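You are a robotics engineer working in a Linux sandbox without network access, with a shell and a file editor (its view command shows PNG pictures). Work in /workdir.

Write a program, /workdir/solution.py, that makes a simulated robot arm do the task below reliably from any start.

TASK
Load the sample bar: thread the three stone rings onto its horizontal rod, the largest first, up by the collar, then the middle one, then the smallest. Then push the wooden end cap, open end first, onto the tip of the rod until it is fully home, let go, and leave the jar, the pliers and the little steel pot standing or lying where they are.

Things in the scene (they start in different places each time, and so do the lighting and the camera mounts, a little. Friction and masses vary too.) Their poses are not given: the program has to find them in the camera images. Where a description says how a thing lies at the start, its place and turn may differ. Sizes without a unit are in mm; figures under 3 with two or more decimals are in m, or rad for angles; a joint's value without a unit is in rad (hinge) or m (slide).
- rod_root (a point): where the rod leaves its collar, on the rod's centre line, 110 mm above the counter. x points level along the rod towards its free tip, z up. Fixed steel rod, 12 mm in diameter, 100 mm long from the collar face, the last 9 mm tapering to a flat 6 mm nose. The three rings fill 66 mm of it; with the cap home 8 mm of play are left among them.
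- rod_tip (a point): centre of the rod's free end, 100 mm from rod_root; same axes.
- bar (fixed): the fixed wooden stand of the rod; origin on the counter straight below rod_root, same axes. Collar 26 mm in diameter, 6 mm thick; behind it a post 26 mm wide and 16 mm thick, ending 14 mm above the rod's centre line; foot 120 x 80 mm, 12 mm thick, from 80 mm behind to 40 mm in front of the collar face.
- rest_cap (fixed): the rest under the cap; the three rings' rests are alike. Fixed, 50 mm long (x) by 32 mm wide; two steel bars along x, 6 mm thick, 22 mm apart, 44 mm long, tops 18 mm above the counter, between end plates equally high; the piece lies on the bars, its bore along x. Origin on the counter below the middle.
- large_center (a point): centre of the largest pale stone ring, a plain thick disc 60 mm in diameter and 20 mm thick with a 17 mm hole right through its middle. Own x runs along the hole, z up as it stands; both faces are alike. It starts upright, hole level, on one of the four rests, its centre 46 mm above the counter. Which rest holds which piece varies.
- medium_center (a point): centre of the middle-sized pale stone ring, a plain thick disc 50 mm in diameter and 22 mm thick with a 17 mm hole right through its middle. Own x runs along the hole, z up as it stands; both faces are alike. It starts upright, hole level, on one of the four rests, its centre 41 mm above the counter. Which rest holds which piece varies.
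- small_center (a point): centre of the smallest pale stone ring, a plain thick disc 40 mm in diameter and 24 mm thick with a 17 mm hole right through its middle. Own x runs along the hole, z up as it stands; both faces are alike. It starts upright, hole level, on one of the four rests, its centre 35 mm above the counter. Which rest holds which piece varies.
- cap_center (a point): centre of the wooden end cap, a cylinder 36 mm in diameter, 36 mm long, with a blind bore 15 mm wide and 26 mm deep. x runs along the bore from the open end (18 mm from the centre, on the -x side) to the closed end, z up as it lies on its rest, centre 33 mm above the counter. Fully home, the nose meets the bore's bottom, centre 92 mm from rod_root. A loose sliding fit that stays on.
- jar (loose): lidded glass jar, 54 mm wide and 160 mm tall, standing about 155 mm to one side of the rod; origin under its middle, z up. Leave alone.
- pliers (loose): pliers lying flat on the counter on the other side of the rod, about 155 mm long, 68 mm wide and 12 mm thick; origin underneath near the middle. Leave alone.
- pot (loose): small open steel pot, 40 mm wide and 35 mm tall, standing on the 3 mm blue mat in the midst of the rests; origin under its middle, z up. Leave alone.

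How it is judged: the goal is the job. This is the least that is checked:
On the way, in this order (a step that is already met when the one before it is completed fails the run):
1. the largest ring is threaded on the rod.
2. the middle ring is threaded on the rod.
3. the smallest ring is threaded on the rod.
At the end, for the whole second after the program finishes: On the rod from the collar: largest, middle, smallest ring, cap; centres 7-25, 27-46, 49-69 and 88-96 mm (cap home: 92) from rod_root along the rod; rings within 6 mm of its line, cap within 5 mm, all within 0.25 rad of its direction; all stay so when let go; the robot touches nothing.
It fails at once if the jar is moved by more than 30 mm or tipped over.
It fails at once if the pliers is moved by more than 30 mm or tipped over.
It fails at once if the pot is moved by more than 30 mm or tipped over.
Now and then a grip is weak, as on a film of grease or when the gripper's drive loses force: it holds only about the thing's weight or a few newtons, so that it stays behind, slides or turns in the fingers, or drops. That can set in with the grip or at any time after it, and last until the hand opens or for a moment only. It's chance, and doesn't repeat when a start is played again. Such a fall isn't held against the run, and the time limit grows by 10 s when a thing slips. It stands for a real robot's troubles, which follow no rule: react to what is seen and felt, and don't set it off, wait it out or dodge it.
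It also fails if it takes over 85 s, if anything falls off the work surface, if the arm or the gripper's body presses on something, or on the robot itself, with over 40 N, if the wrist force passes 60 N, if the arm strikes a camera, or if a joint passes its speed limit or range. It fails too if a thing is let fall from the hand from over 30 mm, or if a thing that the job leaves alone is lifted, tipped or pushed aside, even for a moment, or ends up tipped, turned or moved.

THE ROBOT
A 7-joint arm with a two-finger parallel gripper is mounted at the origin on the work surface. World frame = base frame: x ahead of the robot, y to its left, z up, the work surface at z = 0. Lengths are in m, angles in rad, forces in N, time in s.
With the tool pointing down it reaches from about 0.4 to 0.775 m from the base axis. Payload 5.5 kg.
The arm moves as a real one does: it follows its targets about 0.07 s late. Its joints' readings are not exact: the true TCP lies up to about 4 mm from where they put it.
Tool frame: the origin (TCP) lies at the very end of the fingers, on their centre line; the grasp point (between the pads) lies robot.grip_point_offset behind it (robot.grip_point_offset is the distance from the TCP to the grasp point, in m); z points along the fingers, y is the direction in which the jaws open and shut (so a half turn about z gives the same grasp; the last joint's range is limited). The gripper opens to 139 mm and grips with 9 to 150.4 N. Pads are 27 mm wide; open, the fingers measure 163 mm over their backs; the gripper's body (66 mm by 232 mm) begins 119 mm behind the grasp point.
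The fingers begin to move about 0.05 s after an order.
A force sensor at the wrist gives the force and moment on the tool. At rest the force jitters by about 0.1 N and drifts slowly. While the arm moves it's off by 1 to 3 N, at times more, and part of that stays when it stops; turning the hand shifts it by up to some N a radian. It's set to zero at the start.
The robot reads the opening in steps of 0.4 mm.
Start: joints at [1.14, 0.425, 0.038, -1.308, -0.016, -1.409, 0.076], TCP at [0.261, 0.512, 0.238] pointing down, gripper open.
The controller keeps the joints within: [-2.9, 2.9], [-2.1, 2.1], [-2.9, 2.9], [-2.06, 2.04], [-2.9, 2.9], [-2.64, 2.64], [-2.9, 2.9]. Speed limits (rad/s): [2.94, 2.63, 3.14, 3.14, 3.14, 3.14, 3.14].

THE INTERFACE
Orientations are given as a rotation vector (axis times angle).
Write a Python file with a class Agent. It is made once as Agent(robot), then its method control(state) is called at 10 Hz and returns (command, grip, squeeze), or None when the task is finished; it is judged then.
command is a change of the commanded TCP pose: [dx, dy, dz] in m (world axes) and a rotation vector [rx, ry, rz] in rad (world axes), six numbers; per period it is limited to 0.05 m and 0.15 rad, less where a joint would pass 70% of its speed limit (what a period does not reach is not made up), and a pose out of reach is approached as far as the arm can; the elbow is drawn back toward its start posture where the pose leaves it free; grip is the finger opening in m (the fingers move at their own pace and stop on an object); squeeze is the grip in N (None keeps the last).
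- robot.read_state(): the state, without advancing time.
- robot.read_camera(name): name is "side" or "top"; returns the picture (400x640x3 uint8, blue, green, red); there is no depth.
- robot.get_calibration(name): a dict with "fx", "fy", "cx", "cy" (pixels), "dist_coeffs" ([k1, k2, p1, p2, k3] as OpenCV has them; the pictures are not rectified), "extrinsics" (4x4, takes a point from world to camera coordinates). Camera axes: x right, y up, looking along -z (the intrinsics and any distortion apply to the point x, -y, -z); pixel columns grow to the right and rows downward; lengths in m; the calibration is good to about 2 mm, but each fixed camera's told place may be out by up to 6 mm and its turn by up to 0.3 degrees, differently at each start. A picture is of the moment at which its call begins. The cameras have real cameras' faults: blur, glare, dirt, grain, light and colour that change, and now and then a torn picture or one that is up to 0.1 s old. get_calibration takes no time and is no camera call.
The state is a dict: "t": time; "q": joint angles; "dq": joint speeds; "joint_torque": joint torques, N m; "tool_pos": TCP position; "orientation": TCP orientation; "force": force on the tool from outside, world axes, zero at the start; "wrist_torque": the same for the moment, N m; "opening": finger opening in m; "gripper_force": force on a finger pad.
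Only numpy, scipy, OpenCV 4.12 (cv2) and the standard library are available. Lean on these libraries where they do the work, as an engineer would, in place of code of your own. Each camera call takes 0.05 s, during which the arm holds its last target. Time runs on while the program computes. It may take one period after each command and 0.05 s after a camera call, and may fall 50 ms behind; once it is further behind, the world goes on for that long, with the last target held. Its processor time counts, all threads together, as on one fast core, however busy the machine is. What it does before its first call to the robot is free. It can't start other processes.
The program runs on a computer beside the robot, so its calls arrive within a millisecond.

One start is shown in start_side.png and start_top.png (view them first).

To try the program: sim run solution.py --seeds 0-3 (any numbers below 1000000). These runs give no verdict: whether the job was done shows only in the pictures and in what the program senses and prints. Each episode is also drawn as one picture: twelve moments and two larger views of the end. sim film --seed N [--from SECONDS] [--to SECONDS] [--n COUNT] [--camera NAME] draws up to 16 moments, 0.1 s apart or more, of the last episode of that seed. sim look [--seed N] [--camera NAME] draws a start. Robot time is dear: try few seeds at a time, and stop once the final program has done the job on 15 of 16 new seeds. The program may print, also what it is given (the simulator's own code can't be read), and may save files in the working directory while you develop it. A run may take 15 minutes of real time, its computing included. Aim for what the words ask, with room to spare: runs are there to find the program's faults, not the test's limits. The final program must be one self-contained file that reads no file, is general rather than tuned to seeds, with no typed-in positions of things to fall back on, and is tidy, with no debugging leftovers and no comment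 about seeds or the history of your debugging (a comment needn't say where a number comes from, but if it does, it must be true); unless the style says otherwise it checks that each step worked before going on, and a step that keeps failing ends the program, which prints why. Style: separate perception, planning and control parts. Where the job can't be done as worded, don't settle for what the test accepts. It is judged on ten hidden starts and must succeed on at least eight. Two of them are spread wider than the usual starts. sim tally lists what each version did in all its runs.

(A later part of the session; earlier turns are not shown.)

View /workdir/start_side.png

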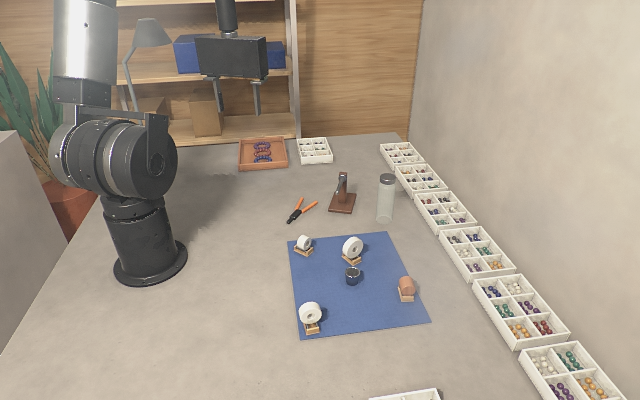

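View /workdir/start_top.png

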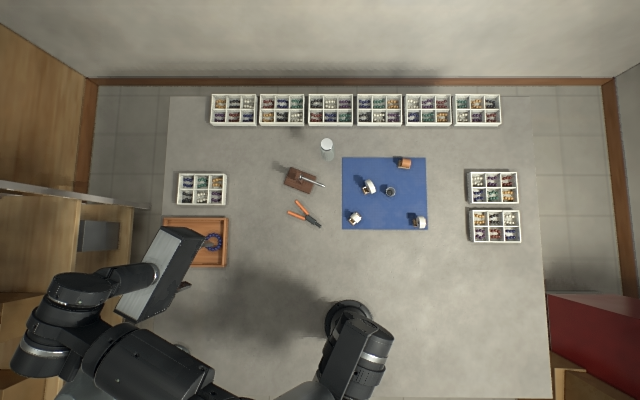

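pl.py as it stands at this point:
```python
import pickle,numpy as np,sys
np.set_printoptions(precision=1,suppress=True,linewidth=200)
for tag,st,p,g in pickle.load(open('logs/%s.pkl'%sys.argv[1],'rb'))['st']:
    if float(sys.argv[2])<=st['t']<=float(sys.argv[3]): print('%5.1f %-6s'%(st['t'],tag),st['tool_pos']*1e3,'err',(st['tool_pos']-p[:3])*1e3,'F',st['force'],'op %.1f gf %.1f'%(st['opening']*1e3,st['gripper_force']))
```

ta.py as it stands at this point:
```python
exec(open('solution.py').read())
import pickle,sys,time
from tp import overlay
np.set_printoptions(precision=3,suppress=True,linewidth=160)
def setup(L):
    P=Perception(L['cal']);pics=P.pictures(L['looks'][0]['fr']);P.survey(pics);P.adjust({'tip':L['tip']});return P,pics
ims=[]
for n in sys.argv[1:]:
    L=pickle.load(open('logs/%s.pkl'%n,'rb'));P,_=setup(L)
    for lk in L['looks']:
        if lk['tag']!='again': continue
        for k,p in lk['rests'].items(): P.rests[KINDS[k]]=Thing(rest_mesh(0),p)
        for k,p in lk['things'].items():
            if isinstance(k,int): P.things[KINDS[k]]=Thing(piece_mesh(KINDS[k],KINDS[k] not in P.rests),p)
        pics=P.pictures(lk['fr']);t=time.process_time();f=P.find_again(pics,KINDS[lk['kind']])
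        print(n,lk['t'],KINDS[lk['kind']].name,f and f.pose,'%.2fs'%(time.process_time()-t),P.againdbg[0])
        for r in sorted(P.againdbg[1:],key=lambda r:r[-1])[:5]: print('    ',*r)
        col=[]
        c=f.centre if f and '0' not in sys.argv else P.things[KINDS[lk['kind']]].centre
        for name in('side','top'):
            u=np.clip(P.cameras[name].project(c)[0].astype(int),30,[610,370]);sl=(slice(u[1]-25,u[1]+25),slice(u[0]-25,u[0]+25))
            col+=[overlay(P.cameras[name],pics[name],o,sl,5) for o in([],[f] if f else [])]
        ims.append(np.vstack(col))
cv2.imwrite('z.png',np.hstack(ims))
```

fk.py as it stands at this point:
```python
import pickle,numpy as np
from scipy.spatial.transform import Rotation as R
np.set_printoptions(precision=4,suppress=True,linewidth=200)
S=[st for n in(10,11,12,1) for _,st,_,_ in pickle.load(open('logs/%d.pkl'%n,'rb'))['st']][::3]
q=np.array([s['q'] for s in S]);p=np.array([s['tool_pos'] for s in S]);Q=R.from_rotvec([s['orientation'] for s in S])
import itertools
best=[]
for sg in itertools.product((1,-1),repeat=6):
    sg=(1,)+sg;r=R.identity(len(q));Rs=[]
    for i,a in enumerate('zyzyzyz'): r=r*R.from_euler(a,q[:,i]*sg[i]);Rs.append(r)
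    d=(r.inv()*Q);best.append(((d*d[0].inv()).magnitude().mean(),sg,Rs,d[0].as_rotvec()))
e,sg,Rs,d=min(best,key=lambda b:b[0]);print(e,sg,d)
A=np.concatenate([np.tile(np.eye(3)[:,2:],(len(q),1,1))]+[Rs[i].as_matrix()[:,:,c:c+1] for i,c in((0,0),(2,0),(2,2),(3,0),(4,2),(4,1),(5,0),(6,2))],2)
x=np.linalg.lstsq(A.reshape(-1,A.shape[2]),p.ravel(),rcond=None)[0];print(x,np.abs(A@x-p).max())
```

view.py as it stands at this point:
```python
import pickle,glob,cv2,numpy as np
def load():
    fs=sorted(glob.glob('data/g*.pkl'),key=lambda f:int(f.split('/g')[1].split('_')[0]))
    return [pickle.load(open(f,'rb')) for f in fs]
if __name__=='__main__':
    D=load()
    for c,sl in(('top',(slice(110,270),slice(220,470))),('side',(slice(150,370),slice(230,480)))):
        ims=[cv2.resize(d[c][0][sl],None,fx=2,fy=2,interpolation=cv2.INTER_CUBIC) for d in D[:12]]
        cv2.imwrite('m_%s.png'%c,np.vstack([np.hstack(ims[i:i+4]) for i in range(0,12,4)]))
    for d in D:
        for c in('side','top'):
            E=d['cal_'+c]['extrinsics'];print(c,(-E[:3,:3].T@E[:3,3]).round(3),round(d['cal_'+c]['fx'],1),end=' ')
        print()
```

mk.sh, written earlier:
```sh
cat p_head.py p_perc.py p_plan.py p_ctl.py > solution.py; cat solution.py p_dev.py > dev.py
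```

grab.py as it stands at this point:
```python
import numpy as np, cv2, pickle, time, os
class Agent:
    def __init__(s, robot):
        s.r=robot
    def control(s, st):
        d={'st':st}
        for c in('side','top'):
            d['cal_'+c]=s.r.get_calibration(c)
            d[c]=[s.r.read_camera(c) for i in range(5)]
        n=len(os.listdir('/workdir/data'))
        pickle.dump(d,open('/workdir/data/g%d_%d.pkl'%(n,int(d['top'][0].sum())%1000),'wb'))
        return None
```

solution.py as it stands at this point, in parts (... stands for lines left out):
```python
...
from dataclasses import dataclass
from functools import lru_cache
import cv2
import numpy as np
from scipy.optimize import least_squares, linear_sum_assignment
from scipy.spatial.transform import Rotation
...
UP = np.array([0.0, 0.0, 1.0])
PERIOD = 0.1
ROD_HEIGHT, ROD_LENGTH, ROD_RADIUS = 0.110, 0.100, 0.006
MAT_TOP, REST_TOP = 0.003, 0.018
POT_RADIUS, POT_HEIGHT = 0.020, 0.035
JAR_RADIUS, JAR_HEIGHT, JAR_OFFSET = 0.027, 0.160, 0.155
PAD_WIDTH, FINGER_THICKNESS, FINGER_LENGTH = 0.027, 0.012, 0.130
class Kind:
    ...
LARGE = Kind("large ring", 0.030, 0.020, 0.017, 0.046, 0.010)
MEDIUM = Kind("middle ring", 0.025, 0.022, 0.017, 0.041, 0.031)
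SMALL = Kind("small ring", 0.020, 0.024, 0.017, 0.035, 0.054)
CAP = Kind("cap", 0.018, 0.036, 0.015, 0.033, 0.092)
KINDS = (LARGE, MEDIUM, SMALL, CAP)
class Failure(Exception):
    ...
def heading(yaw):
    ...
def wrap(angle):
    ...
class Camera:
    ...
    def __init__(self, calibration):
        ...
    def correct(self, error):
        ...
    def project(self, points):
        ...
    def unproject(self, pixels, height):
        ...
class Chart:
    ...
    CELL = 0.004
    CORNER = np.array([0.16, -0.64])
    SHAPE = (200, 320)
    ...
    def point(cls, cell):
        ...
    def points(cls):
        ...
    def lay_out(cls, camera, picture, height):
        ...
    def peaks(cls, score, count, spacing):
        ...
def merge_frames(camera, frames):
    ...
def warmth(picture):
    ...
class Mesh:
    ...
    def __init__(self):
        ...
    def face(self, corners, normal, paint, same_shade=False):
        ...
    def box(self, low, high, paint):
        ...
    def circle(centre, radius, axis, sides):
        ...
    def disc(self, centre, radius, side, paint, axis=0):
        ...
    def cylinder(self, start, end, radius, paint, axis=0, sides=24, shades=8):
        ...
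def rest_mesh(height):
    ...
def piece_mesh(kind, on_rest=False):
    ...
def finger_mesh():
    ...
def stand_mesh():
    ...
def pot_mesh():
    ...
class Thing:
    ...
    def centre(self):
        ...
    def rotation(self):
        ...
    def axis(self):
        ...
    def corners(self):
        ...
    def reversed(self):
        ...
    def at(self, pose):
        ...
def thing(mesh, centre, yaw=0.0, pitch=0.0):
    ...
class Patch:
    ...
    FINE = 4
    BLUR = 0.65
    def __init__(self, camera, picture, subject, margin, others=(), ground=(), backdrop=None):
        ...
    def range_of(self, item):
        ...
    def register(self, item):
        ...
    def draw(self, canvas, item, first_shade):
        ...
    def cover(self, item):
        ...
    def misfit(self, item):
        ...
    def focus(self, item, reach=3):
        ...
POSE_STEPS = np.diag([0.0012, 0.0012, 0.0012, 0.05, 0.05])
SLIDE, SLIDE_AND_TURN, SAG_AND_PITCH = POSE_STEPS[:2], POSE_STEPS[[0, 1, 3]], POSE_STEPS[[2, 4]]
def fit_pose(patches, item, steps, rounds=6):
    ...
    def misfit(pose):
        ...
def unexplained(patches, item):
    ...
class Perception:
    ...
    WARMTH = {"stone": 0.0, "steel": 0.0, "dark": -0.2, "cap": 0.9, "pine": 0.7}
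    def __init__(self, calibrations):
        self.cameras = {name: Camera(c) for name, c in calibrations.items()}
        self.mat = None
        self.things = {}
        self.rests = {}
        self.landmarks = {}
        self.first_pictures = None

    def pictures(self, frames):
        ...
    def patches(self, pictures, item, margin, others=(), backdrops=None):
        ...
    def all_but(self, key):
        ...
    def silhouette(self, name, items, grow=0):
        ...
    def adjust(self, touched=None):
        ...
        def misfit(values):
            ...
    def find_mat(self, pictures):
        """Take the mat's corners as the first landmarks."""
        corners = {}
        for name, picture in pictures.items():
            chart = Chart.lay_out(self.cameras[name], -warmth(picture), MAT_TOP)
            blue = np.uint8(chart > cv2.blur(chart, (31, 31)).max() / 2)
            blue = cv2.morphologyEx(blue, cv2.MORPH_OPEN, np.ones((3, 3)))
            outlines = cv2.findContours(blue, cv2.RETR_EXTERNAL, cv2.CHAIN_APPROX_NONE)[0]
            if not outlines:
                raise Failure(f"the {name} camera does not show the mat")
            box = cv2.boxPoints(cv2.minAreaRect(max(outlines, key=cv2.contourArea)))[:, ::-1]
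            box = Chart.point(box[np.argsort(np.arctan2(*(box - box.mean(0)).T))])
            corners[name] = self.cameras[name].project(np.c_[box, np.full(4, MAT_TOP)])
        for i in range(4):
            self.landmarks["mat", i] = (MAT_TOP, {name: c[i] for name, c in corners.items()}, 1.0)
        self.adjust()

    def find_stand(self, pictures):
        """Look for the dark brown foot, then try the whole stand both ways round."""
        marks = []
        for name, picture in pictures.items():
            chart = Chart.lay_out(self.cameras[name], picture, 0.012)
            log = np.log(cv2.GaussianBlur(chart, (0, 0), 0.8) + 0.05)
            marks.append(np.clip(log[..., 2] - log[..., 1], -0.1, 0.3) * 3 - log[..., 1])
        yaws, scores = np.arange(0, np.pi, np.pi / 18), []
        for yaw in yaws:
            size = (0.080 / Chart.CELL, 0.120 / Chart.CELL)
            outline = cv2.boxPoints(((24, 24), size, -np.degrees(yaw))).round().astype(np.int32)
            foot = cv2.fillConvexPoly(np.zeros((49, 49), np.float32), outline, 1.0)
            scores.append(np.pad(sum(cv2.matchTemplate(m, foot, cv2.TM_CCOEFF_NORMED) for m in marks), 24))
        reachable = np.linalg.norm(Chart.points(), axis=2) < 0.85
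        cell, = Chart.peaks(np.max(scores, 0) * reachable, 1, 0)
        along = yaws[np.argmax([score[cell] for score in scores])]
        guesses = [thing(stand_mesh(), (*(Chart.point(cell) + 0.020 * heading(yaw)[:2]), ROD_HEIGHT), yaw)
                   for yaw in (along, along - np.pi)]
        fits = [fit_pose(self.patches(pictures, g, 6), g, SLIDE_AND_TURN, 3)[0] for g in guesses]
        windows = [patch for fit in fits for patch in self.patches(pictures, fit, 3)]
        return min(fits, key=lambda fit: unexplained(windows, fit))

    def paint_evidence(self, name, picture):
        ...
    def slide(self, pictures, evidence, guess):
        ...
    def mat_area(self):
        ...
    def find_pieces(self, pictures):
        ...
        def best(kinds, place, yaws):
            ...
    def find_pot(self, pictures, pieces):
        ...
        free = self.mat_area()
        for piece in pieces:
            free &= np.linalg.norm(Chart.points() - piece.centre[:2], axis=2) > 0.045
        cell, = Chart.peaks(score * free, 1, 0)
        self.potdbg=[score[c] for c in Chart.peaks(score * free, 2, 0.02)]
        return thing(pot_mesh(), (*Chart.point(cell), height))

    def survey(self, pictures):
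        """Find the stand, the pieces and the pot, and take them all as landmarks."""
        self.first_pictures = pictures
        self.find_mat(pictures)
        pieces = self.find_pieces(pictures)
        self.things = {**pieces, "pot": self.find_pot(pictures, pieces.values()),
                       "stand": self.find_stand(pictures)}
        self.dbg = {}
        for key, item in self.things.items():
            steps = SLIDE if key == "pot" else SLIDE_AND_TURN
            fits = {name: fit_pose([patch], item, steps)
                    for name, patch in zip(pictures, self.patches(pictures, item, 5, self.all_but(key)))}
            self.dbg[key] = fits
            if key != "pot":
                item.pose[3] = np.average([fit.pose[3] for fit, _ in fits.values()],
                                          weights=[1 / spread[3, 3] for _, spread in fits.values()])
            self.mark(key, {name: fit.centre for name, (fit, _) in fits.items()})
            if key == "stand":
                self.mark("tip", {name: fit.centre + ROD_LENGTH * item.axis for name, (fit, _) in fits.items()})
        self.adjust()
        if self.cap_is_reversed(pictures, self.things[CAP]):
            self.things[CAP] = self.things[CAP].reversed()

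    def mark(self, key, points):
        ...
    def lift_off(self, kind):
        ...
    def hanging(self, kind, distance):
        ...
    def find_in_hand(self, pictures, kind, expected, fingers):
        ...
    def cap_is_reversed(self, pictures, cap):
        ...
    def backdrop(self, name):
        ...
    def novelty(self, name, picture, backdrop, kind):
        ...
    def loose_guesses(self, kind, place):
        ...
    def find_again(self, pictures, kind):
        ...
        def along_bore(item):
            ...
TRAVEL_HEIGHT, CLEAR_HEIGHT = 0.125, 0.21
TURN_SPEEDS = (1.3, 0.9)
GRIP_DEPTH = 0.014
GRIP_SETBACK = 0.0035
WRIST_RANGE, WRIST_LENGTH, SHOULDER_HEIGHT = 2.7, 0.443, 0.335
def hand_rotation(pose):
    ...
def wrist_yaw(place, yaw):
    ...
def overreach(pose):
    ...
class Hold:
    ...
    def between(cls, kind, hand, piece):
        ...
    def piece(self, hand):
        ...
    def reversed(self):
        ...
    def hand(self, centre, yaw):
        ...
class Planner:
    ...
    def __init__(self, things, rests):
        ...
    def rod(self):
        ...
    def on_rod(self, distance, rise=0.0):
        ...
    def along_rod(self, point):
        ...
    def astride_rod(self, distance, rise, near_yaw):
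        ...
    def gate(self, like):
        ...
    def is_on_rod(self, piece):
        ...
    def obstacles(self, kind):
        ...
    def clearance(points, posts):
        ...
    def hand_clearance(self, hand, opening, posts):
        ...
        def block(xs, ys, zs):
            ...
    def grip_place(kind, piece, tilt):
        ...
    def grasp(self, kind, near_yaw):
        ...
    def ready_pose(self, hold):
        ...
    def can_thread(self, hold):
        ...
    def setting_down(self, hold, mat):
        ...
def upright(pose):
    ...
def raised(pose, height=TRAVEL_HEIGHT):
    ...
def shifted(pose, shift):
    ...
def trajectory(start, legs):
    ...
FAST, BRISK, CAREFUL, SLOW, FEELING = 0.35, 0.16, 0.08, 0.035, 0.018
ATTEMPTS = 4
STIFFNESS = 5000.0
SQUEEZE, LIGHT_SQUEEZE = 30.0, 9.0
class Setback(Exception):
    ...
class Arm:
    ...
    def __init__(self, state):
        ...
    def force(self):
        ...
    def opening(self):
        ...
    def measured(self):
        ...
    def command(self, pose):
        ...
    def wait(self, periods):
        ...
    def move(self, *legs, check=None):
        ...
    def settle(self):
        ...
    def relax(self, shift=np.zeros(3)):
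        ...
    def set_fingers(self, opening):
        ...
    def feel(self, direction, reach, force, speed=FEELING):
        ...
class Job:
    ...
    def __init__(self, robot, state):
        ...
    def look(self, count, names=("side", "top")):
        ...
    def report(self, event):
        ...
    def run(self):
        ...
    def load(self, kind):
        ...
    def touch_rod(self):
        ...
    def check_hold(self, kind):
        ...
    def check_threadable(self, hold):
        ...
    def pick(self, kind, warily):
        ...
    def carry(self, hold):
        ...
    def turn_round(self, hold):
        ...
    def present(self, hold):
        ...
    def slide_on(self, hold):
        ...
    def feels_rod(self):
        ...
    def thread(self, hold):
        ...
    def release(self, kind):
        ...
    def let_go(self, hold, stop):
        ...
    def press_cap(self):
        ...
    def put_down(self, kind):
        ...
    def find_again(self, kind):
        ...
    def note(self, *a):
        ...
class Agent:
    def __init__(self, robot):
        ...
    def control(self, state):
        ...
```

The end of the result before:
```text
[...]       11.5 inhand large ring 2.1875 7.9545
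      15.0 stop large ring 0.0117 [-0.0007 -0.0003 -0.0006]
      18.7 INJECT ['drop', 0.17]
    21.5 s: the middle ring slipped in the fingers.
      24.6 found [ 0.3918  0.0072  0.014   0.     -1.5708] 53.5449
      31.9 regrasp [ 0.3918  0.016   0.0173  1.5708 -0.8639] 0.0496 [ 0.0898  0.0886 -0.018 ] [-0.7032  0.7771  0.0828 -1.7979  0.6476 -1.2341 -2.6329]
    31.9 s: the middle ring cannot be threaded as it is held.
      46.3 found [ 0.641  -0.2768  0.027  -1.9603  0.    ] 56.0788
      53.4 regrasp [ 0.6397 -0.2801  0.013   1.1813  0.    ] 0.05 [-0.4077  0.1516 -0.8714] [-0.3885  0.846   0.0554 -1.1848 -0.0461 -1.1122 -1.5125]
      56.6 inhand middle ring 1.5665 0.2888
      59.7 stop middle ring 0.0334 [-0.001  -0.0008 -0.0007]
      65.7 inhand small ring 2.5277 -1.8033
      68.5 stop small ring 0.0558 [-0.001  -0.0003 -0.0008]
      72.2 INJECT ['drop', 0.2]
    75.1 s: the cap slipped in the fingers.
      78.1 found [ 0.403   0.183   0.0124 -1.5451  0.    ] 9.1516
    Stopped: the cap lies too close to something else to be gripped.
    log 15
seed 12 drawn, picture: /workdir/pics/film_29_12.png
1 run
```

```bash
cd /workdir; cat > pk.py <<'E'
import pickle,numpy as np,sys
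np.set_printoptions(precision=2,suppress=True,linewidth=220)
L=pickle.load(open('/workdir/logs/%s.pkl'%sys.argv[1],'rb'));print(L['tip'])
lim=np.array([2.94,2.63,3.14,3.14,3.14,3.14,3.14])
for tag,st,p,g in L['st']:
    if (abs(st['dq'])/lim).max()>.6 or np.linalg.norm(st['force'])>19: print(round(st['t'],1),tag,st['q'],'%.2f'%(abs(st['dq'])/lim).max(),p,st['tool_pos']*1e3,st['force'])
E
python3 pk.py 14; python3 pk.py 15; python3 pl.py 14 58 63;OMP_NUM_THREADS=1 python3 ta.py 14 15
```

View /workdir/z.png

```text
[0.51 0.29 0.11]
4.3  [ 0.6   0.62  0.   -1.38  0.   -1.15 -0.56] 0.02 [0.53 0.32 0.1  1.17 0.  ] [528.32 321.71  98.92] [-17.78   3.56  15.65]
30.5 carry [ 0.19  0.24 -0.01 -1.93  0.5  -0.79 -1.31] 0.61 [ 0.48  0.21  0.12  1.17 -0.55] [478.63 211.79 128.94] [-0.47  1.05 -0.78]
30.6 carry [ 0.1   0.23 -0.01 -1.98  0.65 -0.78 -1.51] 0.67 [ 0.48  0.21  0.12  1.17 -0.63] [478.79 211.48 128.97] [-2.21  1.17 -3.48]
30.7 carry [ 0.01  0.24 -0.01 -2.01  0.8  -0.79 -1.72] 0.63 [ 0.48  0.22  0.12  1.17 -0.69] [480.92 210.49 129.87] [-0.12 -1.82 -0.88]
36.6 pick [ 0.12  0.28 -0.15 -1.98  0.82 -0.82 -1.73] 0.63 [ 0.48  0.21  0.12  1.17 -0.44] [478.64 203.12 124.15] [-0.95 -4.03 -1.23]
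36.7 pick [ 0.23  0.27 -0.16 -1.94  0.68 -0.81 -1.53] 0.62 [ 0.48  0.21  0.12  1.17 -0.35] [478.88 206.93 126.86] [-0.15  0.52  1.22]
49.5 pick [ 0.58  0.28 -0.24 -2.03 -0.39 -0.88 -1.29] 0.64 [ 0.43 -0.07  0.12  2.04  0.43] [437.5  -28.91 124.26] [-2.02  0.18  0.51]
49.6 pick [ 0.76  0.32 -0.47 -2.05 -0.34 -0.8  -1.4 ] 0.73 [ 0.43 -0.08  0.11  2.07  0.45] [432.24 -51.56 123.16] [-2.41 -1.41  1.35]
60.9 again [ 0.34  0.75 -0.35 -1.83 -0.3  -0.86 -0.9 ] 0.02 [ 0.43 -0.19  0.01  1.18  0.52] [ 425.05 -187.01   10.4 ] [-2.7  15.34 51.25]
61.0 again [ 0.34  0.75 -0.35 -1.83 -0.3  -0.86 -0.9 ] 0.01 [ 0.43 -0.19  0.01  1.18  0.52] [ 424.93 -188.01    9.99] [-1.33 11.52 41.51]
[0.4  0.14 0.11]
39.9 again [-0.91  1.05  0.34 -0.94  0.39 -1.43  1.17] 0.02 [ 0.65 -0.28  0.02 -1.97  0.71] [ 645.98 -279.47   21.75] [-4.55 -3.25 18.95]
 58.0 again  [ 426.2 -185.3  125.6] err [0.9 0.4 1.7] F [ 0.9  0.8 -1.4] op 40.2 gf 12.4
 58.1 again  [ 425.8 -184.5  124.5] err [0.5 1.2 6.9] F [-0.5  0.8  0.1] op 40.2 gf 12.4
 58.2 again  [ 426.5 -183.6  120.5] err [ 1.2  2.2 14.2] F [0.1 3.7 1.6] op 40.2 gf 12.4
 58.3 again  [ 426.1 -183.8  112.1] err [ 0.8  1.9 21.2] F [ 1.3  2.5 -0.6] op 40.2 gf 12.4
 58.4 again  [ 425.8 -184.4   99. ] err [ 0.6  1.3 23.6] F [0.8 1.4 0.4] op 40.2 gf 12.4
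 58.5 again  [ 425.5 -185.1   84.3] err [ 0.2  0.6 19.2] F [0.5 0.1 0.4] op 40.2 gf 12.4
 58.6 again  [ 424.9 -185.8   71.1] err [-0.4 -0.1 11.1] F [-0.4 -0.  -1. ] op 40.2 gf 12.4
 58.7 again  [ 424.5 -186.1   62.3] err [-0.8 -0.4  2.3] F [ 0.8 -0.4 -1.5] op 40.2 gf 12.4
 58.8 again  [ 424.5 -186.2   59.2] err [-0.8 -0.5 -0.8] F [-0.2  0.2 -0.8] op 40.2 gf 12.4
 58.9 again  [ 425.2 -186.1   59.5] err [-0.1 -0.4 -0.5] F [ 0.2  0.2 -0.3] op 40.2 gf 12.4
 59.0 again  [ 425.9 -185.8   60. ] err [ 0.7 -0.1 -0. ] F [-0.   0.5 -0.3] op 40.2 gf 12.4
 59.1 again  [ 426.2 -185.6   60. ] err [0.9 0.1 0. ] F [0.2 0.1 0. ] op 40.2 gf 12.4
 59.2 again  [ 425.9 -185.7   59.9] err [ 0.6  0.  -0.1] F [-0.2  0.3 -0. ] op 40.2 gf 12.4
 59.3 again  [ 425.6 -185.7   59.8] err [ 0.3 -0.   3.2] F [-0.   0.4 -0.2] op 40.2 gf 12.4
 59.4 again  [ 425.1 -185.8   59.2] err [-0.2 -0.1  5.8] F [-0.9  0.5  0.4] op 40.2 gf 12.4
 59.5 again  [ 425.4 -185.6   56.3] err [0.2 0.1 6.3] F [-0.1  0.2  0.1] op 40.2 gf 12.4
 59.6 again  [ 425.4 -185.7   52.5] err [0.1 0.  5.8] F [-0.   0.1 -0.2] op 40.2 gf 12.4
 59.7 again  [ 425.1 -185.8   48.7] err [-0.2 -0.1  5.3] F [-0.6  0.1  0. ] op 40.2 gf 12.4
 59.8 again  [ 425.1 -185.8   45.2] err [-0.2 -0.1  5.1] F [-0.1 -0.5 -0.5] op 40.2 gf 12.4
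 59.9 again  [ 425.2 -185.8   41.9] err [-0.1 -0.1  5.1] F [ 0.2 -0.2 -0.3] op 40.2 gf 12.4
 60.0 again  [ 425.3 -185.8   38.6] err [-0.  -0.1  5.1] F [-0.1 -0.5 -0.1] op 40.2 gf 12.4
 60.1 again  [ 425.3 -185.8   35.3] err [-0.  -0.1  5.1] F [ 0.4  0.3 -0.5] op 40.2 gf 12.4
 60.2 again  [ 425.3 -185.8   32. ] err [-0.  -0.1  5.1] F [-0.2  0.4 -0.3] op 40.2 gf 12.4
 60.3 again  [ 425.3 -185.8   28.6] err [-0.  -0.1  5.1] F [ 0.4  1.1 -0.9] op 40.2 gf 12.4
 60.4 again  [ 425.3 -185.8   25.3] err [-0.  -0.1  5.1] F [ 0.9  0.6 -0.3] op 40.2 gf 12.4
 60.5 again  [ 425.3 -185.8   22. ] err [ 0.  -0.1  5.1] F [0.3 0.6 0.1] op 40.2 gf 12.4
 60.6 again  [ 425.3 -185.8   18.7] err [ 0.  -0.1  5.1] F [0.3 0.8 0.1] op 40.2 gf 12.4
 60.7 again  [ 425.3 -185.8   15.4] err [ 0.  -0.1  5.1] F [ 0.5  1.  -0.2] op 40.2 gf 12.4
 60.8 again  [ 425.2 -185.9   12.2] err [-0.  -0.2  5.2] F [0.7 0.1 1.9] op 40.2 gf 12.4
 60.9 again  [ 425.  -187.    10.4] err [0. 0. 0.] F [-2.7 15.3 51.2] op 39.8 gf 30.0
 61.0 again  [ 424.9 -188.    10. ] err [-0.1 -1.  -0.4] F [-1.3 11.5 41.5] op 39.8 gf 30.0
 61.1 again  [ 425.  -188.    10.5] err [-0.  -1.   0.1] F [ 1.2  2.  13.4] op 39.8 gf 30.0
 61.2 again  [ 425.  -187.7   10.1] err [-0.1 -0.7 -0.2] F [ 0.7 -0.2  1. ] op 46.1 gf 0.0
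 61.3 again  [ 424.5 -187.2    9.5] err [-0.6 -0.2 -9.2] F [-0.1  0.3  0.2] op 56.3 gf 0.0
 61.4 again  [ 423.6 -187.3   11.4] err [ -1.4  -0.3 -23.9] F [-0.1  1.  -2.1] op 57.9 gf 0.0
 61.5 again  [ 422.2 -187.5   22.6] err [ -2.9  -0.5 -37.6] F [-0.1  0.7 -1.4] op 57.9 gf 0.0
 61.6 again  [ 423.  -187.3   43. ] err [ -2.   -0.3 -42.2] F [-0.6  1.1 -0.8] op 57.9 gf 0.0
 61.7 again  [ 424.3 -187.2   69.4] err [ -0.7  -0.2 -40.6] F [-2.5 -1.8  2. ] op 57.9 gf 0.0
 61.8 again  [ 425.2 -187.    95.4] err [  0.2  -0.  -39.5] F [-1.8  2.   1.7] op 57.9 gf 0.0
 61.9 again  [ 425.1 -187.2  120.5] err [  0.1  -0.2 -39.3] F [2.2 0.1 0.5] op 57.9 gf 0.0
 62.0 again  [ 424.8 -187.7  145.5] err [ -0.3  -0.7 -39.2] F [ 1.1 -0.9  1.9] op 57.9 gf 0.0
 62.1 again  [ 424.9 -187.3  170.4] err [ -0.2  -0.3 -31.1] F [-0.8  0.2  0.7] op 57.9 gf 0.0
 62.2 again  [ 426.1 -186.4  191.8] err [  1.    0.6 -18. ] F [1.1 0.3 3.1] op 57.9 gf 0.0
 62.3 again  [ 426.4 -185.4  204.6] err [ 1.4  1.6 -5.4] F [ 0.9  2.  -0.8] op 57.9 gf 0.0
 62.4 again  [ 425.4 -184.8  209.8] err [ 0.4  2.2 -0.2] F [-0.4  1.9  2.1] op 57.9 gf 0.0
 62.5 again  [ 424.4 -185.7  210.6] err [-0.6  1.4  0.6] F [-1.3  0.6 -0.3] op 57.9 gf 0.0
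 62.6 again  [ 423.9 -186.5  211.4] err [-1.5 -2.1  1.4] F [-0.2  1.7  0.4] op 57.9 gf 0.0
 62.7 again  [ 423.9 -186.6  211.6] err [ -3.4 -16.3   1.6] F [-0.5 -0.1  1.2] op 57.9 gf 0.0
 62.8 again  [ 424.6 -183.5  211.5] err [ -6.2 -39.    1.5] F [-2.3 -3.2  0.3] op 57.9 gf 0.0
 62.9 again  [ 427.1 -167.5  211. ] err [ -8.5 -57.5   1. ] F [-1.5 -5.9 -0.6] op 57.9 gf 0.0
14 20.2167 large ring [ 0.433 -0.159  0.013  0.    -1.571] 1.96s 51.778546759378976
     [ 0.433 -0.159  0.013  0.    -1.571] 3 -51.778546759378976
     [ 0.433 -0.16   0.022  2.273 -1.155] 5 -46.766026866129
     [ 0.432 -0.159  0.02  -3.415 -1.049] 5 -44.80537157093232
     [ 0.723 -0.335  0.035 -1.028 -1.343] 5 -0.2066489695092307
     [ 0.725 -0.333  0.028 -2.18  -1.416] 5 -0.19441832518865648
14 65.725 small ring [ 0.43  -0.177  0.023 -2.01   0.   ] 1.63s 22.16810308814019
     [ 0.43  -0.177  0.023 -2.02   0.   ] 4 -22.16810308814019
     [ 0.431 -0.174  0.019 -2.061 -0.975] 5 -21.234358399744313
     [ 0.429 -0.179  0.025 -0.727  0.   ] 4 -20.221336008570034
     [ 0.419 -0.065  0.035 -1.073  0.   ] 1 -0.0
     [ 0.419 -0.07   0.022 -3.298  0.   ] 4 -0.0
15 24.6417 middle ring [ 0.392  0.007  0.014  0.    -1.571] 1.78s 53.58480194259501
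     [ 0.392  0.007  0.014  0.    -1.571] 3 -53.58480194259501
     [ 0.391  0.004  0.022  1.242 -1.237] 5 -49.40096335389912
     [ 0.393  0.004  0.023  2.066 -1.201] 5 -48.55839848146588
     [ 0.568 -0.066  0.017 -0.327 -1.314] 5 -2.5536581280822257
     [ 0.565 -0.073  0.015 -0.95   0.   ] 4 -1.9283138637354735
15 46.3 middle ring [ 0.641 -0.277  0.027 -1.964  0.   ] 1.89s 56.019064270169025
     [ 0.642 -0.277  0.026 -2.03   0.   ] 4 -56.019064270169025
     [ 0.641 -0.277  0.027 -1.875  0.   ] 4 -55.69511839579906
     [ 0.643 -0.274  0.023 -2.008 -0.838] 5 -55.317281866894625
     [ 0.564 -0.075  0.018 -0.896  0.   ] 4 -2.2485756183645598
     [ 0.563 -0.076  0.015  2.089 -0.864] 5 -2.1917447984971004
15 78.075 cap [ 0.403  0.183  0.013 -1.56   0.   ] 1.65s 9.16125015407925
     [ 0.403  0.182  0.013 -1.568  0.   ] 4 -9.16125015407925
     [ 0.402  0.183  0.012  0.    -1.571] 3 -8.845989230987398
     [ 0.404  0.191  0.013  1.053 -1.115] 5 -7.975924598050586
     [ 0.329  0.569  0.019 -3.19   0.   ] 4 -0.0
     [ 0.325  0.572  0.016 -1.411 -0.928] 5 -0.0
```

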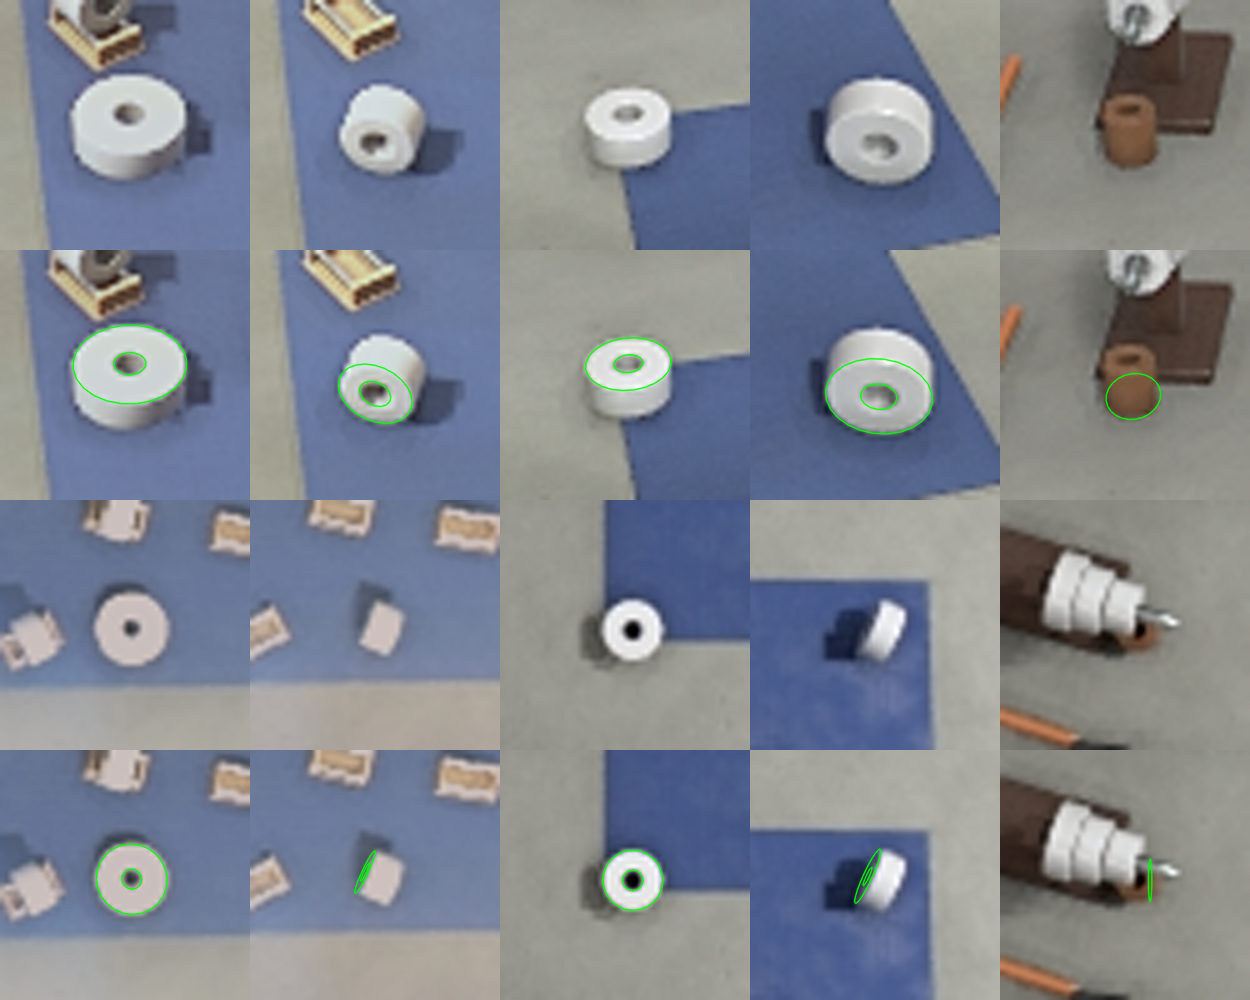

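```bash
cd /workdir; cat >> fk.py <<'E'
A=np.concatenate([np.tile(np.eye(3),(len(q),1,1))]+[r.as_matrix() for r in Rs],2)
x=np.linalg.lstsq(A.reshape(-1,A.shape[2]),p.ravel(),rcond=1e-9)[0];print(x.reshape(-1,3),np.abs(A@x-p).max())
S=[st for n in(10,11,12,14,15) for _,st,_,_ in pickle.load(open('logs/%d.pkl'%n,'rb'))['st']]
q=np.array([s['q'] for s in S]);p=np.array([s['tool_pos'] for s in S]);Q=R.from_rotvec([s['orientation'] for s in S])
span=np.linalg.norm(p-Q.apply([0,0,.443])-[0,0,.335],axis=1)
for a in np.arange(.36,.88,.03):
    m=(span>a)&(span<a+.03)
    if m.any(): print(round(a,2),q[m,3].min().round(2),q[m,3].max().round(2))
E
python3 fk.py; python3 pl.py 15 14.5 16
```

```text
4.2329489168376604e-16 (1, 1, 1, -1, 1, -1, 1) [-0.      0.      3.1416]
[ 0.3351  0.0193  0.0037  0.4757  0.027   0.3769 -0.0381  0.0131  0.4428] 0.038738351762122036
[[ 0.     -0.      0.1618]
 [-0.      0.0496  0.1618]
 [ 0.      0.0496  0.2335]
 [ 0.     -0.0381  0.2335]
 [ 0.     -0.0381  0.1913]
 [-0.     -0.0299  0.1913]
 [ 0.     -0.0299  0.2238]
 [-0.      0.      0.2238]] 1.457167719820518e-15
0.36 -2.05 -1.99
0.39 -2.05 -1.9
0.42 -2.05 -1.85
0.45 -2.03 -1.75
0.48 -1.97 -1.65
0.51 -1.92 -1.56
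0.54 -1.84 -1.47
0.57 -1.76 -1.4
0.6 -1.64 -1.37
0.63 -1.58 -1.29
0.66 -1.47 -1.15
0.69 -1.29 -1.05
0.72 -1.22 -0.9
0.75 -0.99 -0.82
0.78 -0.84 -0.68
0.81 -0.64 -0.38
0.84 -0.37 0.01
 14.5 thread [425.6 216.2  95.7] err [-0.9 -2.6 -0.3] F [-0.1 -0.  -1.8] op 60.3 gf 29.9
 14.6 thread [426.3 217.8  96.1] err [-0.6 -2.8  0.1] F [-0.1  0.5 -1.5] op 60.3 gf 29.9
 14.7 thread [427.  219.4  96.3] err [-0.5 -2.9  0.3] F [ 0.1  0.3 -1.3] op 60.3 gf 29.9
 14.8 thread [426.9 219.8  96. ] err [0.3 1.  0. ] F [-1.4 -9.6  0.3] op 60.3 gf 30.0
 14.9 thread [426.6 219.8  95.7] err [-0.   0.9 -0.4] F [ 0.3 -2.4 -0.3] op 60.3 gf 29.9
 15.0 thread [426.1 219.5  95.4] err [-2.   1.1 -0.6] F [-0.5 -0.3 -1.8] op 60.3 gf 29.9
 15.1 thread [426.4 219.2  95.6] err [-3.2  1.1 -0.4] F [-1.1  0.  -1.9] op 60.3 gf 29.9
 15.2 thread [428.4 219.   96.4] err [-2.8  1.3  0.3] F [-1.   0.6 -3.9] op 60.3 gf 29.9
 15.3 thread [429.  218.8  96. ] err [ 2.4 -0.1 -0. ] F [-7.1  2.5 -8.2] op 60.3 gf 29.9
 15.4 thread [428.9 218.4  95.5] err [ 2.3 -0.5 -0.5] F [ 0.9  0.2 -1.6] op 60.3 gf 29.9
 15.5 thread [426.8 218.5  95.6] err [ 0.2 -0.3 -0.5] F [-1.  -0.1 -1.8] op 60.3 gf 29.9
 15.6 thread [427.  218.9  96.2] err [0.4 0.  0.2] F [-0.3  0.   0.4] op 66.6 gf 0.0
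 15.7 pick   [427.  218.7  96.2] err [ 2.6  7.5 -1.2] F [-0.3  0.   0.1] op 76.4 gf 0.0
 15.8 pick   [426.2 216.5  96.1] err [ 6.  20.9 -4.1] F [-0.6  1.3 -0.1] op 78.0 gf 0.0
 15.9 pick   [422.1 205.9  97. ] err [ 8.3 33.5 -7.3] F [ 0.8  1.1 -0.1] op 78.0 gf 0.0
```

```bash
cd /workdir; rm faults.json; sed -i "s/n=len(os.listdir('\/workdir\/data'))/n=100+len(os.listdir('\/workdir\/data'))/" grab.py; sim run grab.py --seeds 100-127 | grep -c ran; ls data | wc -l
python3 - <<'E'
s=open('p_perc.py').read()
s=s.replace('''    def survey(self''','''    def find_jar(self, pictures, stand):
        """Look on both sides of the rod for the round edge of the jar's lid."""
        down, right = np.mgrid[-9:10, -9:10] * Chart.CELL
        radius = np.hypot(down, right) + 1e-9
        band = np.exp(-((radius - JAR_RADIUS) / 0.004) ** 2)
        outward = np.exp(2j * np.arctan2(down, right)) * band / band.sum()
        score = 0
        for name, picture in pictures.items():
            chart = np.log(Chart.lay_out(self.cameras[name], picture, JAR_HEIGHT - 0.002) + 0.1)
            chart = cv2.GaussianBlur(chart, (0, 0), 0.8)
            edges = ((cv2.Scharr(chart, -1, 1, 0) + 1j * cv2.Scharr(chart, -1, 0, 1)) ** 2).sum(2)
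            edges /= np.abs(edges) + np.median(np.abs(edges)) + 1e-9
            score = score + sum(cv2.filter2D(np.float32(part(edges)), -1, np.float32(part(outward)))
                                for part in (np.real, np.imag))
        along, across = np.moveaxis((Chart.points() - stand.centre[:2]) @ stand.rotation[:2, :2], -1, 0)
        beside = (np.abs(along - ROD_LENGTH / 2) < 0.11) & (np.abs(np.abs(across) - JAR_OFFSET) < 0.05)
        cell, = Chart.peaks(score * beside, 1, 0)
        self.jardbg = [score[c] for c in Chart.peaks(score * beside, 2, 0.02)]
        return np.r_[Chart.point(cell), 0]

    def survey(self''')
s=s.replace('''        self.adjust()
        if self.cap_is''','''        self.adjust()
        if self.cap_is''')
s=s.replace("        self.first_pictures = None\n","        self.first_pictures = None\n")
s=s.replace('''        cell, = Chart.peaks(np.max(scores, 0) * reachable, 1, 0)
''','''        cell, = Chart.peaks(np.max(scores, 0) * reachable, 1, 0)
        self.standdbg = [np.max(scores, 0)[c] for c in Chart.peaks(np.max(scores, 0) * reachable, 2, 0.09)]
''')
s=s.replace('''        return min(fits, key=lambda fit: unexplained(windows, fit))
''','''        self.standdbg += sorted(unexplained(windows, fit) for fit in fits)
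        return min(fits, key=lambda fit: unexplained(windows, fit))
''')
open('p_perc.py','w').write(s)
E
sh mk.sh; cat > ts.py <<'E'
exec(open('solution.py').read())
from view import load
import itertools,pickle
np.set_printoptions(precision=2,suppress=True,linewidth=200)
for i,d in enumerate(load()):
    P=Perception({c:d['cal_'+c] for c in('side','top')});pics=P.pictures({c:d[c] for c in('side','top')});P.survey(pics)
    S=P.things['stand'];j=P.find_jar(pics,S)
    res=max(np.abs(P.cameras[c].unproject(P.landmarks[k][1][c],P.landmarks[k][0])[0]-P.things[k].centre).max() for k in P.things for c in pics)
    dy=max(abs(f['top'][0].pose[3]-f['side'][0].pose[3]) for f in P.dbg.values())
    tot=sorted(P.table[range(4),p].sum() for p in itertools.permutations(range(4)))
    print(i,'jar',((j-S.centre)@S.rotation)[:2].round(3)*1e3,np.array(P.jardbg),'stand',np.array(P.standdbg),'pot',np.array(P.potdbg),'res %.1f dyaw %.1f margin %.0f bore %.2f'%(res*1e3,np.degrees(dy),tot[-1]-tot[-2],P.boredbg),'capyaw %.0f'%np.degrees(P.things[CAP].pose[3]),'jp %.0f'%(1e3*min(np.linalg.norm((P.things[k].centre-j)[:2]) for k in KINDS)))
E
OMP_NUM_THREADS=1 python3 ts.py
```

```text
28
40
0 jar [ 84. 152.] [0.92 0.75] stand [  1.51   1.27  98.22 161.66] pot [1.35 0.49] res 1.2 dyaw 1.3 margin 96 bore 1.06 capyaw -86 jp 180
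1 jar [ 41. 144.] [0.91 0.74] stand [  1.69   1.21 211.81 277.8 ] pot [1.02 0.44] res 1.3 dyaw 3.7 margin 92 bore 0.97 capyaw -127 jp 314
2 jar [ 69. 150.] [1.07 0.54] stand [  1.56   1.19 135.71 199.51] pot [1.22 0.53] res 1.3 dyaw 2.4 margin 94 bore 1.01 capyaw -94 jp 283
3 jar [ 62. 153.] [1.37 0.55] stand [  1.62   1.12 142.86 187.15] pot [1.27 0.55] res 1.7 dyaw 3.0 margin 44 bore 1.01 capyaw -129 jp 299
4 jar [ 47. 152.] [0.89 0.65] stand [  1.67   1.23  77.73 101.34] pot [1.16 0.48] res 1.1 dyaw 3.3 margin 75 bore 1.07 capyaw -69 jp 315
5 jar [ 13. 158.] [1.17 0.78] stand [  1.67   1.2  150.36 220.22] pot [1.24 0.51] res 1.4 dyaw 2.8 margin 28 bore 1.11 capyaw -107 jp 265
6 jar [ 80. 148.] [0.99 0.65] stand [  1.68   1.14 116.33 182.76] pot [1.13 0.58] res 1.4 dyaw 2.2 margin 100 bore 1.00 capyaw -105 jp 331
Traceback (most recent call last):
  File "/workdir/ts.py", line 11, in <module>
    print(i,'jar',((j-S.centre)@S.rotation)[:2].round(3)*1e3,np.array(P.jardbg),'stand',np.array(P.standdbg),'pot',np.array(P.potdbg),'res %.1f dyaw %.1f margin %.0f bore %.2f'%(res*1e3,np.degrees(dy),tot[-1]-tot[-2],P.boredbg),'capyaw %.0f'%np.degrees(P.things[CAP].pose[3]),'jp %.0f'%(1e3*min(np.linalg.norm((P.things[k].centre-j)[:2]) for k in KINDS)))
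                                                                                                                                                                                                                         ^^^^^^^^^
AttributeError: 'Perception' object has no attribute 'boredbg'
```

```bash
cd /workdir; sed -i "s/P.boredbg/getattr(P,'boredbg',0)/" ts.py; OMP_NUM_THREADS=1 python3 ts.py | tail -33
```

```text
7 jar [ 71. 151.] [1.32 0.65] stand [  1.73   1.27  74.01 170.84] pot [1.29 0.68] res 1.2 dyaw 5.4 margin 71 bore 0.00 capyaw -39 jp 140
8 jar [ 77. 146.] [1.32 0.6 ] stand [  1.71   1.21  86.77 142.11] pot [1.11 0.48] res 0.8 dyaw 2.5 margin 78 bore 1.01 capyaw -103 jp 303
9 jar [  6. 145.] [0.82 0.61] stand [  1.75   1.35 109.05 170.6 ] pot [1.32 0.49] res 1.2 dyaw 3.2 margin 61 bore 1.04 capyaw -70 jp 384
10 jar [ 36. 157.] [1.25 0.63] stand [  1.72   1.22 120.73 213.87] pot [1.19 0.49] res 1.0 dyaw 1.6 margin 97 bore 1.04 capyaw -74 jp 332
11 jar [ 81. 151.] [1.11 0.61] stand [  1.75   1.11  98.59 114.11] pot [1.33 0.46] res 1.5 dyaw 5.4 margin 105 bore 1.04 capyaw -74 jp 396
12 jar [ 62. 152.] [1.47 0.83] stand [ 1.68  1.25 62.15 91.6 ] pot [1.08 0.43] res 1.7 dyaw 2.8 margin 37 bore 1.01 capyaw -109 jp 213
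13 jar [ 40. 198.] [0.98 0.7 ] stand [  1.66   1.05 101.68 184.92] pot [1.16 0.46] res 1.1 dyaw 2.8 margin 54 bore 1.04 capyaw -106 jp 361
14 jar [ 25. 160.] [1.45 0.65] stand [  1.61   1.32 165.48 305.16] pot [0.87 0.39] res 1.2 dyaw 4.2 margin 36 bore 1.02 capyaw -75 jp 405
15 jar [ 14. 156.] [1.33 0.71] stand [ 1.75  1.26 73.51 86.82] pot [1.16 0.44] res 1.7 dyaw 1.0 margin 124 bore 0.99 capyaw -86 jp 388
16 jar [ 12. 145.] [1.41 0.65] stand [ 1.71  1.09 51.38 73.01] pot [1.2  0.47] res 1.6 dyaw 3.3 margin 68 bore 1.00 capyaw -92 jp 303
17 jar [ 78. 147.] [0.87 0.72] stand [  1.53   1.16 135.51 291.12] pot [1.18 0.57] res 1.1 dyaw 1.3 margin 95 bore 1.09 capyaw -56 jp 327
18 jar [ 20. 155.] [1.32 0.62] stand [  1.54   1.05  65.52 116.73] pot [1.2  0.62] res 0.9 dyaw 2.6 margin 74 bore 1.02 capyaw -47 jp 259
19 jar [ 12. 145.] [1.07 0.76] stand [  1.63   1.09 140.54 229.13] pot [1.03 0.56] res 1.3 dyaw 1.8 margin 82 bore 1.06 capyaw -64 jp 387
20 jar [ 30. 150.] [1.07 0.56] stand [  1.62   1.19  49.2  141.22] pot [1.18 0.58] res 0.9 dyaw 2.0 margin 144 bore 1.01 capyaw -51 jp 273
21 jar [ 79. 150.] [1.16 0.72] stand [ 1.7   1.29 75.08 97.89] pot [1.08 0.49] res 0.7 dyaw 3.6 margin 73 bore 1.01 capyaw -94 jp 313
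22 jar [  6. 160.] [1.24 0.54] stand [  1.78   1.27  84.94 105.69] pot [0.87 0.66] res 1.3 dyaw 4.7 margin 61 bore 1.00 capyaw -105 jp 427
23 jar [ 41. 158.] [1.18 0.57] stand [  1.71   1.3   94.58 127.16] pot [1.3  0.45] res 1.7 dyaw 3.8 margin 26 bore 1.01 capyaw -126 jp 211
24 jar [ 14. 165.] [1.38 0.79] stand [  1.53   1.29 149.97 342.95] pot [1.14 0.5 ] res 0.8 dyaw 1.1 margin 122 bore 1.07 capyaw -73 jp 384
25 jar [ 84. 152.] [1.3  0.71] stand [  1.67   1.31  88.2  187.33] pot [1.28 0.5 ] res 1.3 dyaw 1.3 margin 69 bore 1.07 capyaw -60 jp 162
26 jar [ 88. 144.] [1.15 0.82] stand [  1.52   1.01 173.33 271.67] pot [1.32 0.6 ] res 1.5 dyaw 3.5 margin 64 bore 1.05 capyaw -105 jp 291
27 jar [ 42. 161.] [0.86 0.81] stand [  1.57   1.06  85.62 139.07] pot [1.36 0.49] res 0.7 dyaw 3.8 margin 16 bore 0.98 capyaw -97 jp 388
28 jar [117. 150.] [0.9  0.88] stand [  1.67   1.28 239.39 263.51] pot [0.89 0.55] res 1.1 dyaw 1.7 margin 95 bore 1.07 capyaw -101 jp 466
29 jar [ 29. 158.] [1.11 0.53] stand [  1.74   1.16  89.98 140.23] pot [1.39 0.48] res 1.0 dyaw 2.2 margin 50 bore 0.98 capyaw -128 jp 412
30 jar [ 68. 155.] [1.32 0.64] stand [  1.64   1.17 217.46 278.31] pot [1.26 0.47] res 0.9 dyaw 1.8 margin 94 bore 1.04 capyaw -78 jp 358
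31 jar [ 54. 150.] [0.77 0.53] stand [ 1.67  1.21 29.24 50.22] pot [1.14 0.55] res 0.8 dyaw 3.3 margin 75 bore 0.00 capyaw -30 jp 241
32 jar [ 20. 160.] [1.32 0.69] stand [  1.59   1.17 141.17 258.82] pot [1.2  0.46] res 1.4 dyaw 5.2 margin 43 bore 1.06 capyaw -110 jp 344
33 jar [ 24. 147.] [1.   0.72] stand [ 1.7   1.15 56.96 85.63] pot [0.95 0.62] res 1.0 dyaw 4.2 margin 81 bore 1.06 capyaw -59 jp 310
34 jar [ 31. 145.] [1.27 0.64] stand [  1.42   1.22  80.03 209.26] pot [1.37 0.6 ] res 0.9 dyaw 3.5 margin 78 bore 1.03 capyaw -114 jp 393
35 jar [ 26. 155.] [1.21 0.58] stand [  1.26   1.07  85.68 217.5 ] pot [1.33 0.44] res 1.0 dyaw 3.4 margin 102 bore 0.98 capyaw -94 jp 368
36 jar [ 66. 161.] [1.36 0.73] stand [  1.76   1.14  83.15 104.36] pot [1.05 0.58] res 1.6 dyaw 1.2 margin 16 bore 1.03 capyaw -109 jp 307
37 jar [  0. 192.] [0.76 0.73] stand [  1.59   1.18  67.23 155.  ] pot [1.13 0.54] res 1.0 dyaw 3.8 margin 113 bore 1.00 capyaw -73 jp 348
38 jar [ 89. 155.] [1.46 0.61] stand [  1.62   1.1  123.3  192.82] pot [1.37 0.56] res 1.2 dyaw 3.9 margin 54 bore 1.04 capyaw -69 jp 224
39 jar [ 53. 152.] [1.42 0.6 ] stand [  1.69   1.05  78.4  116.68] pot [1.45 0.53] res 0.8 dyaw 3.5 margin 51 bore 1.02 capyaw -81 jp 340
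```

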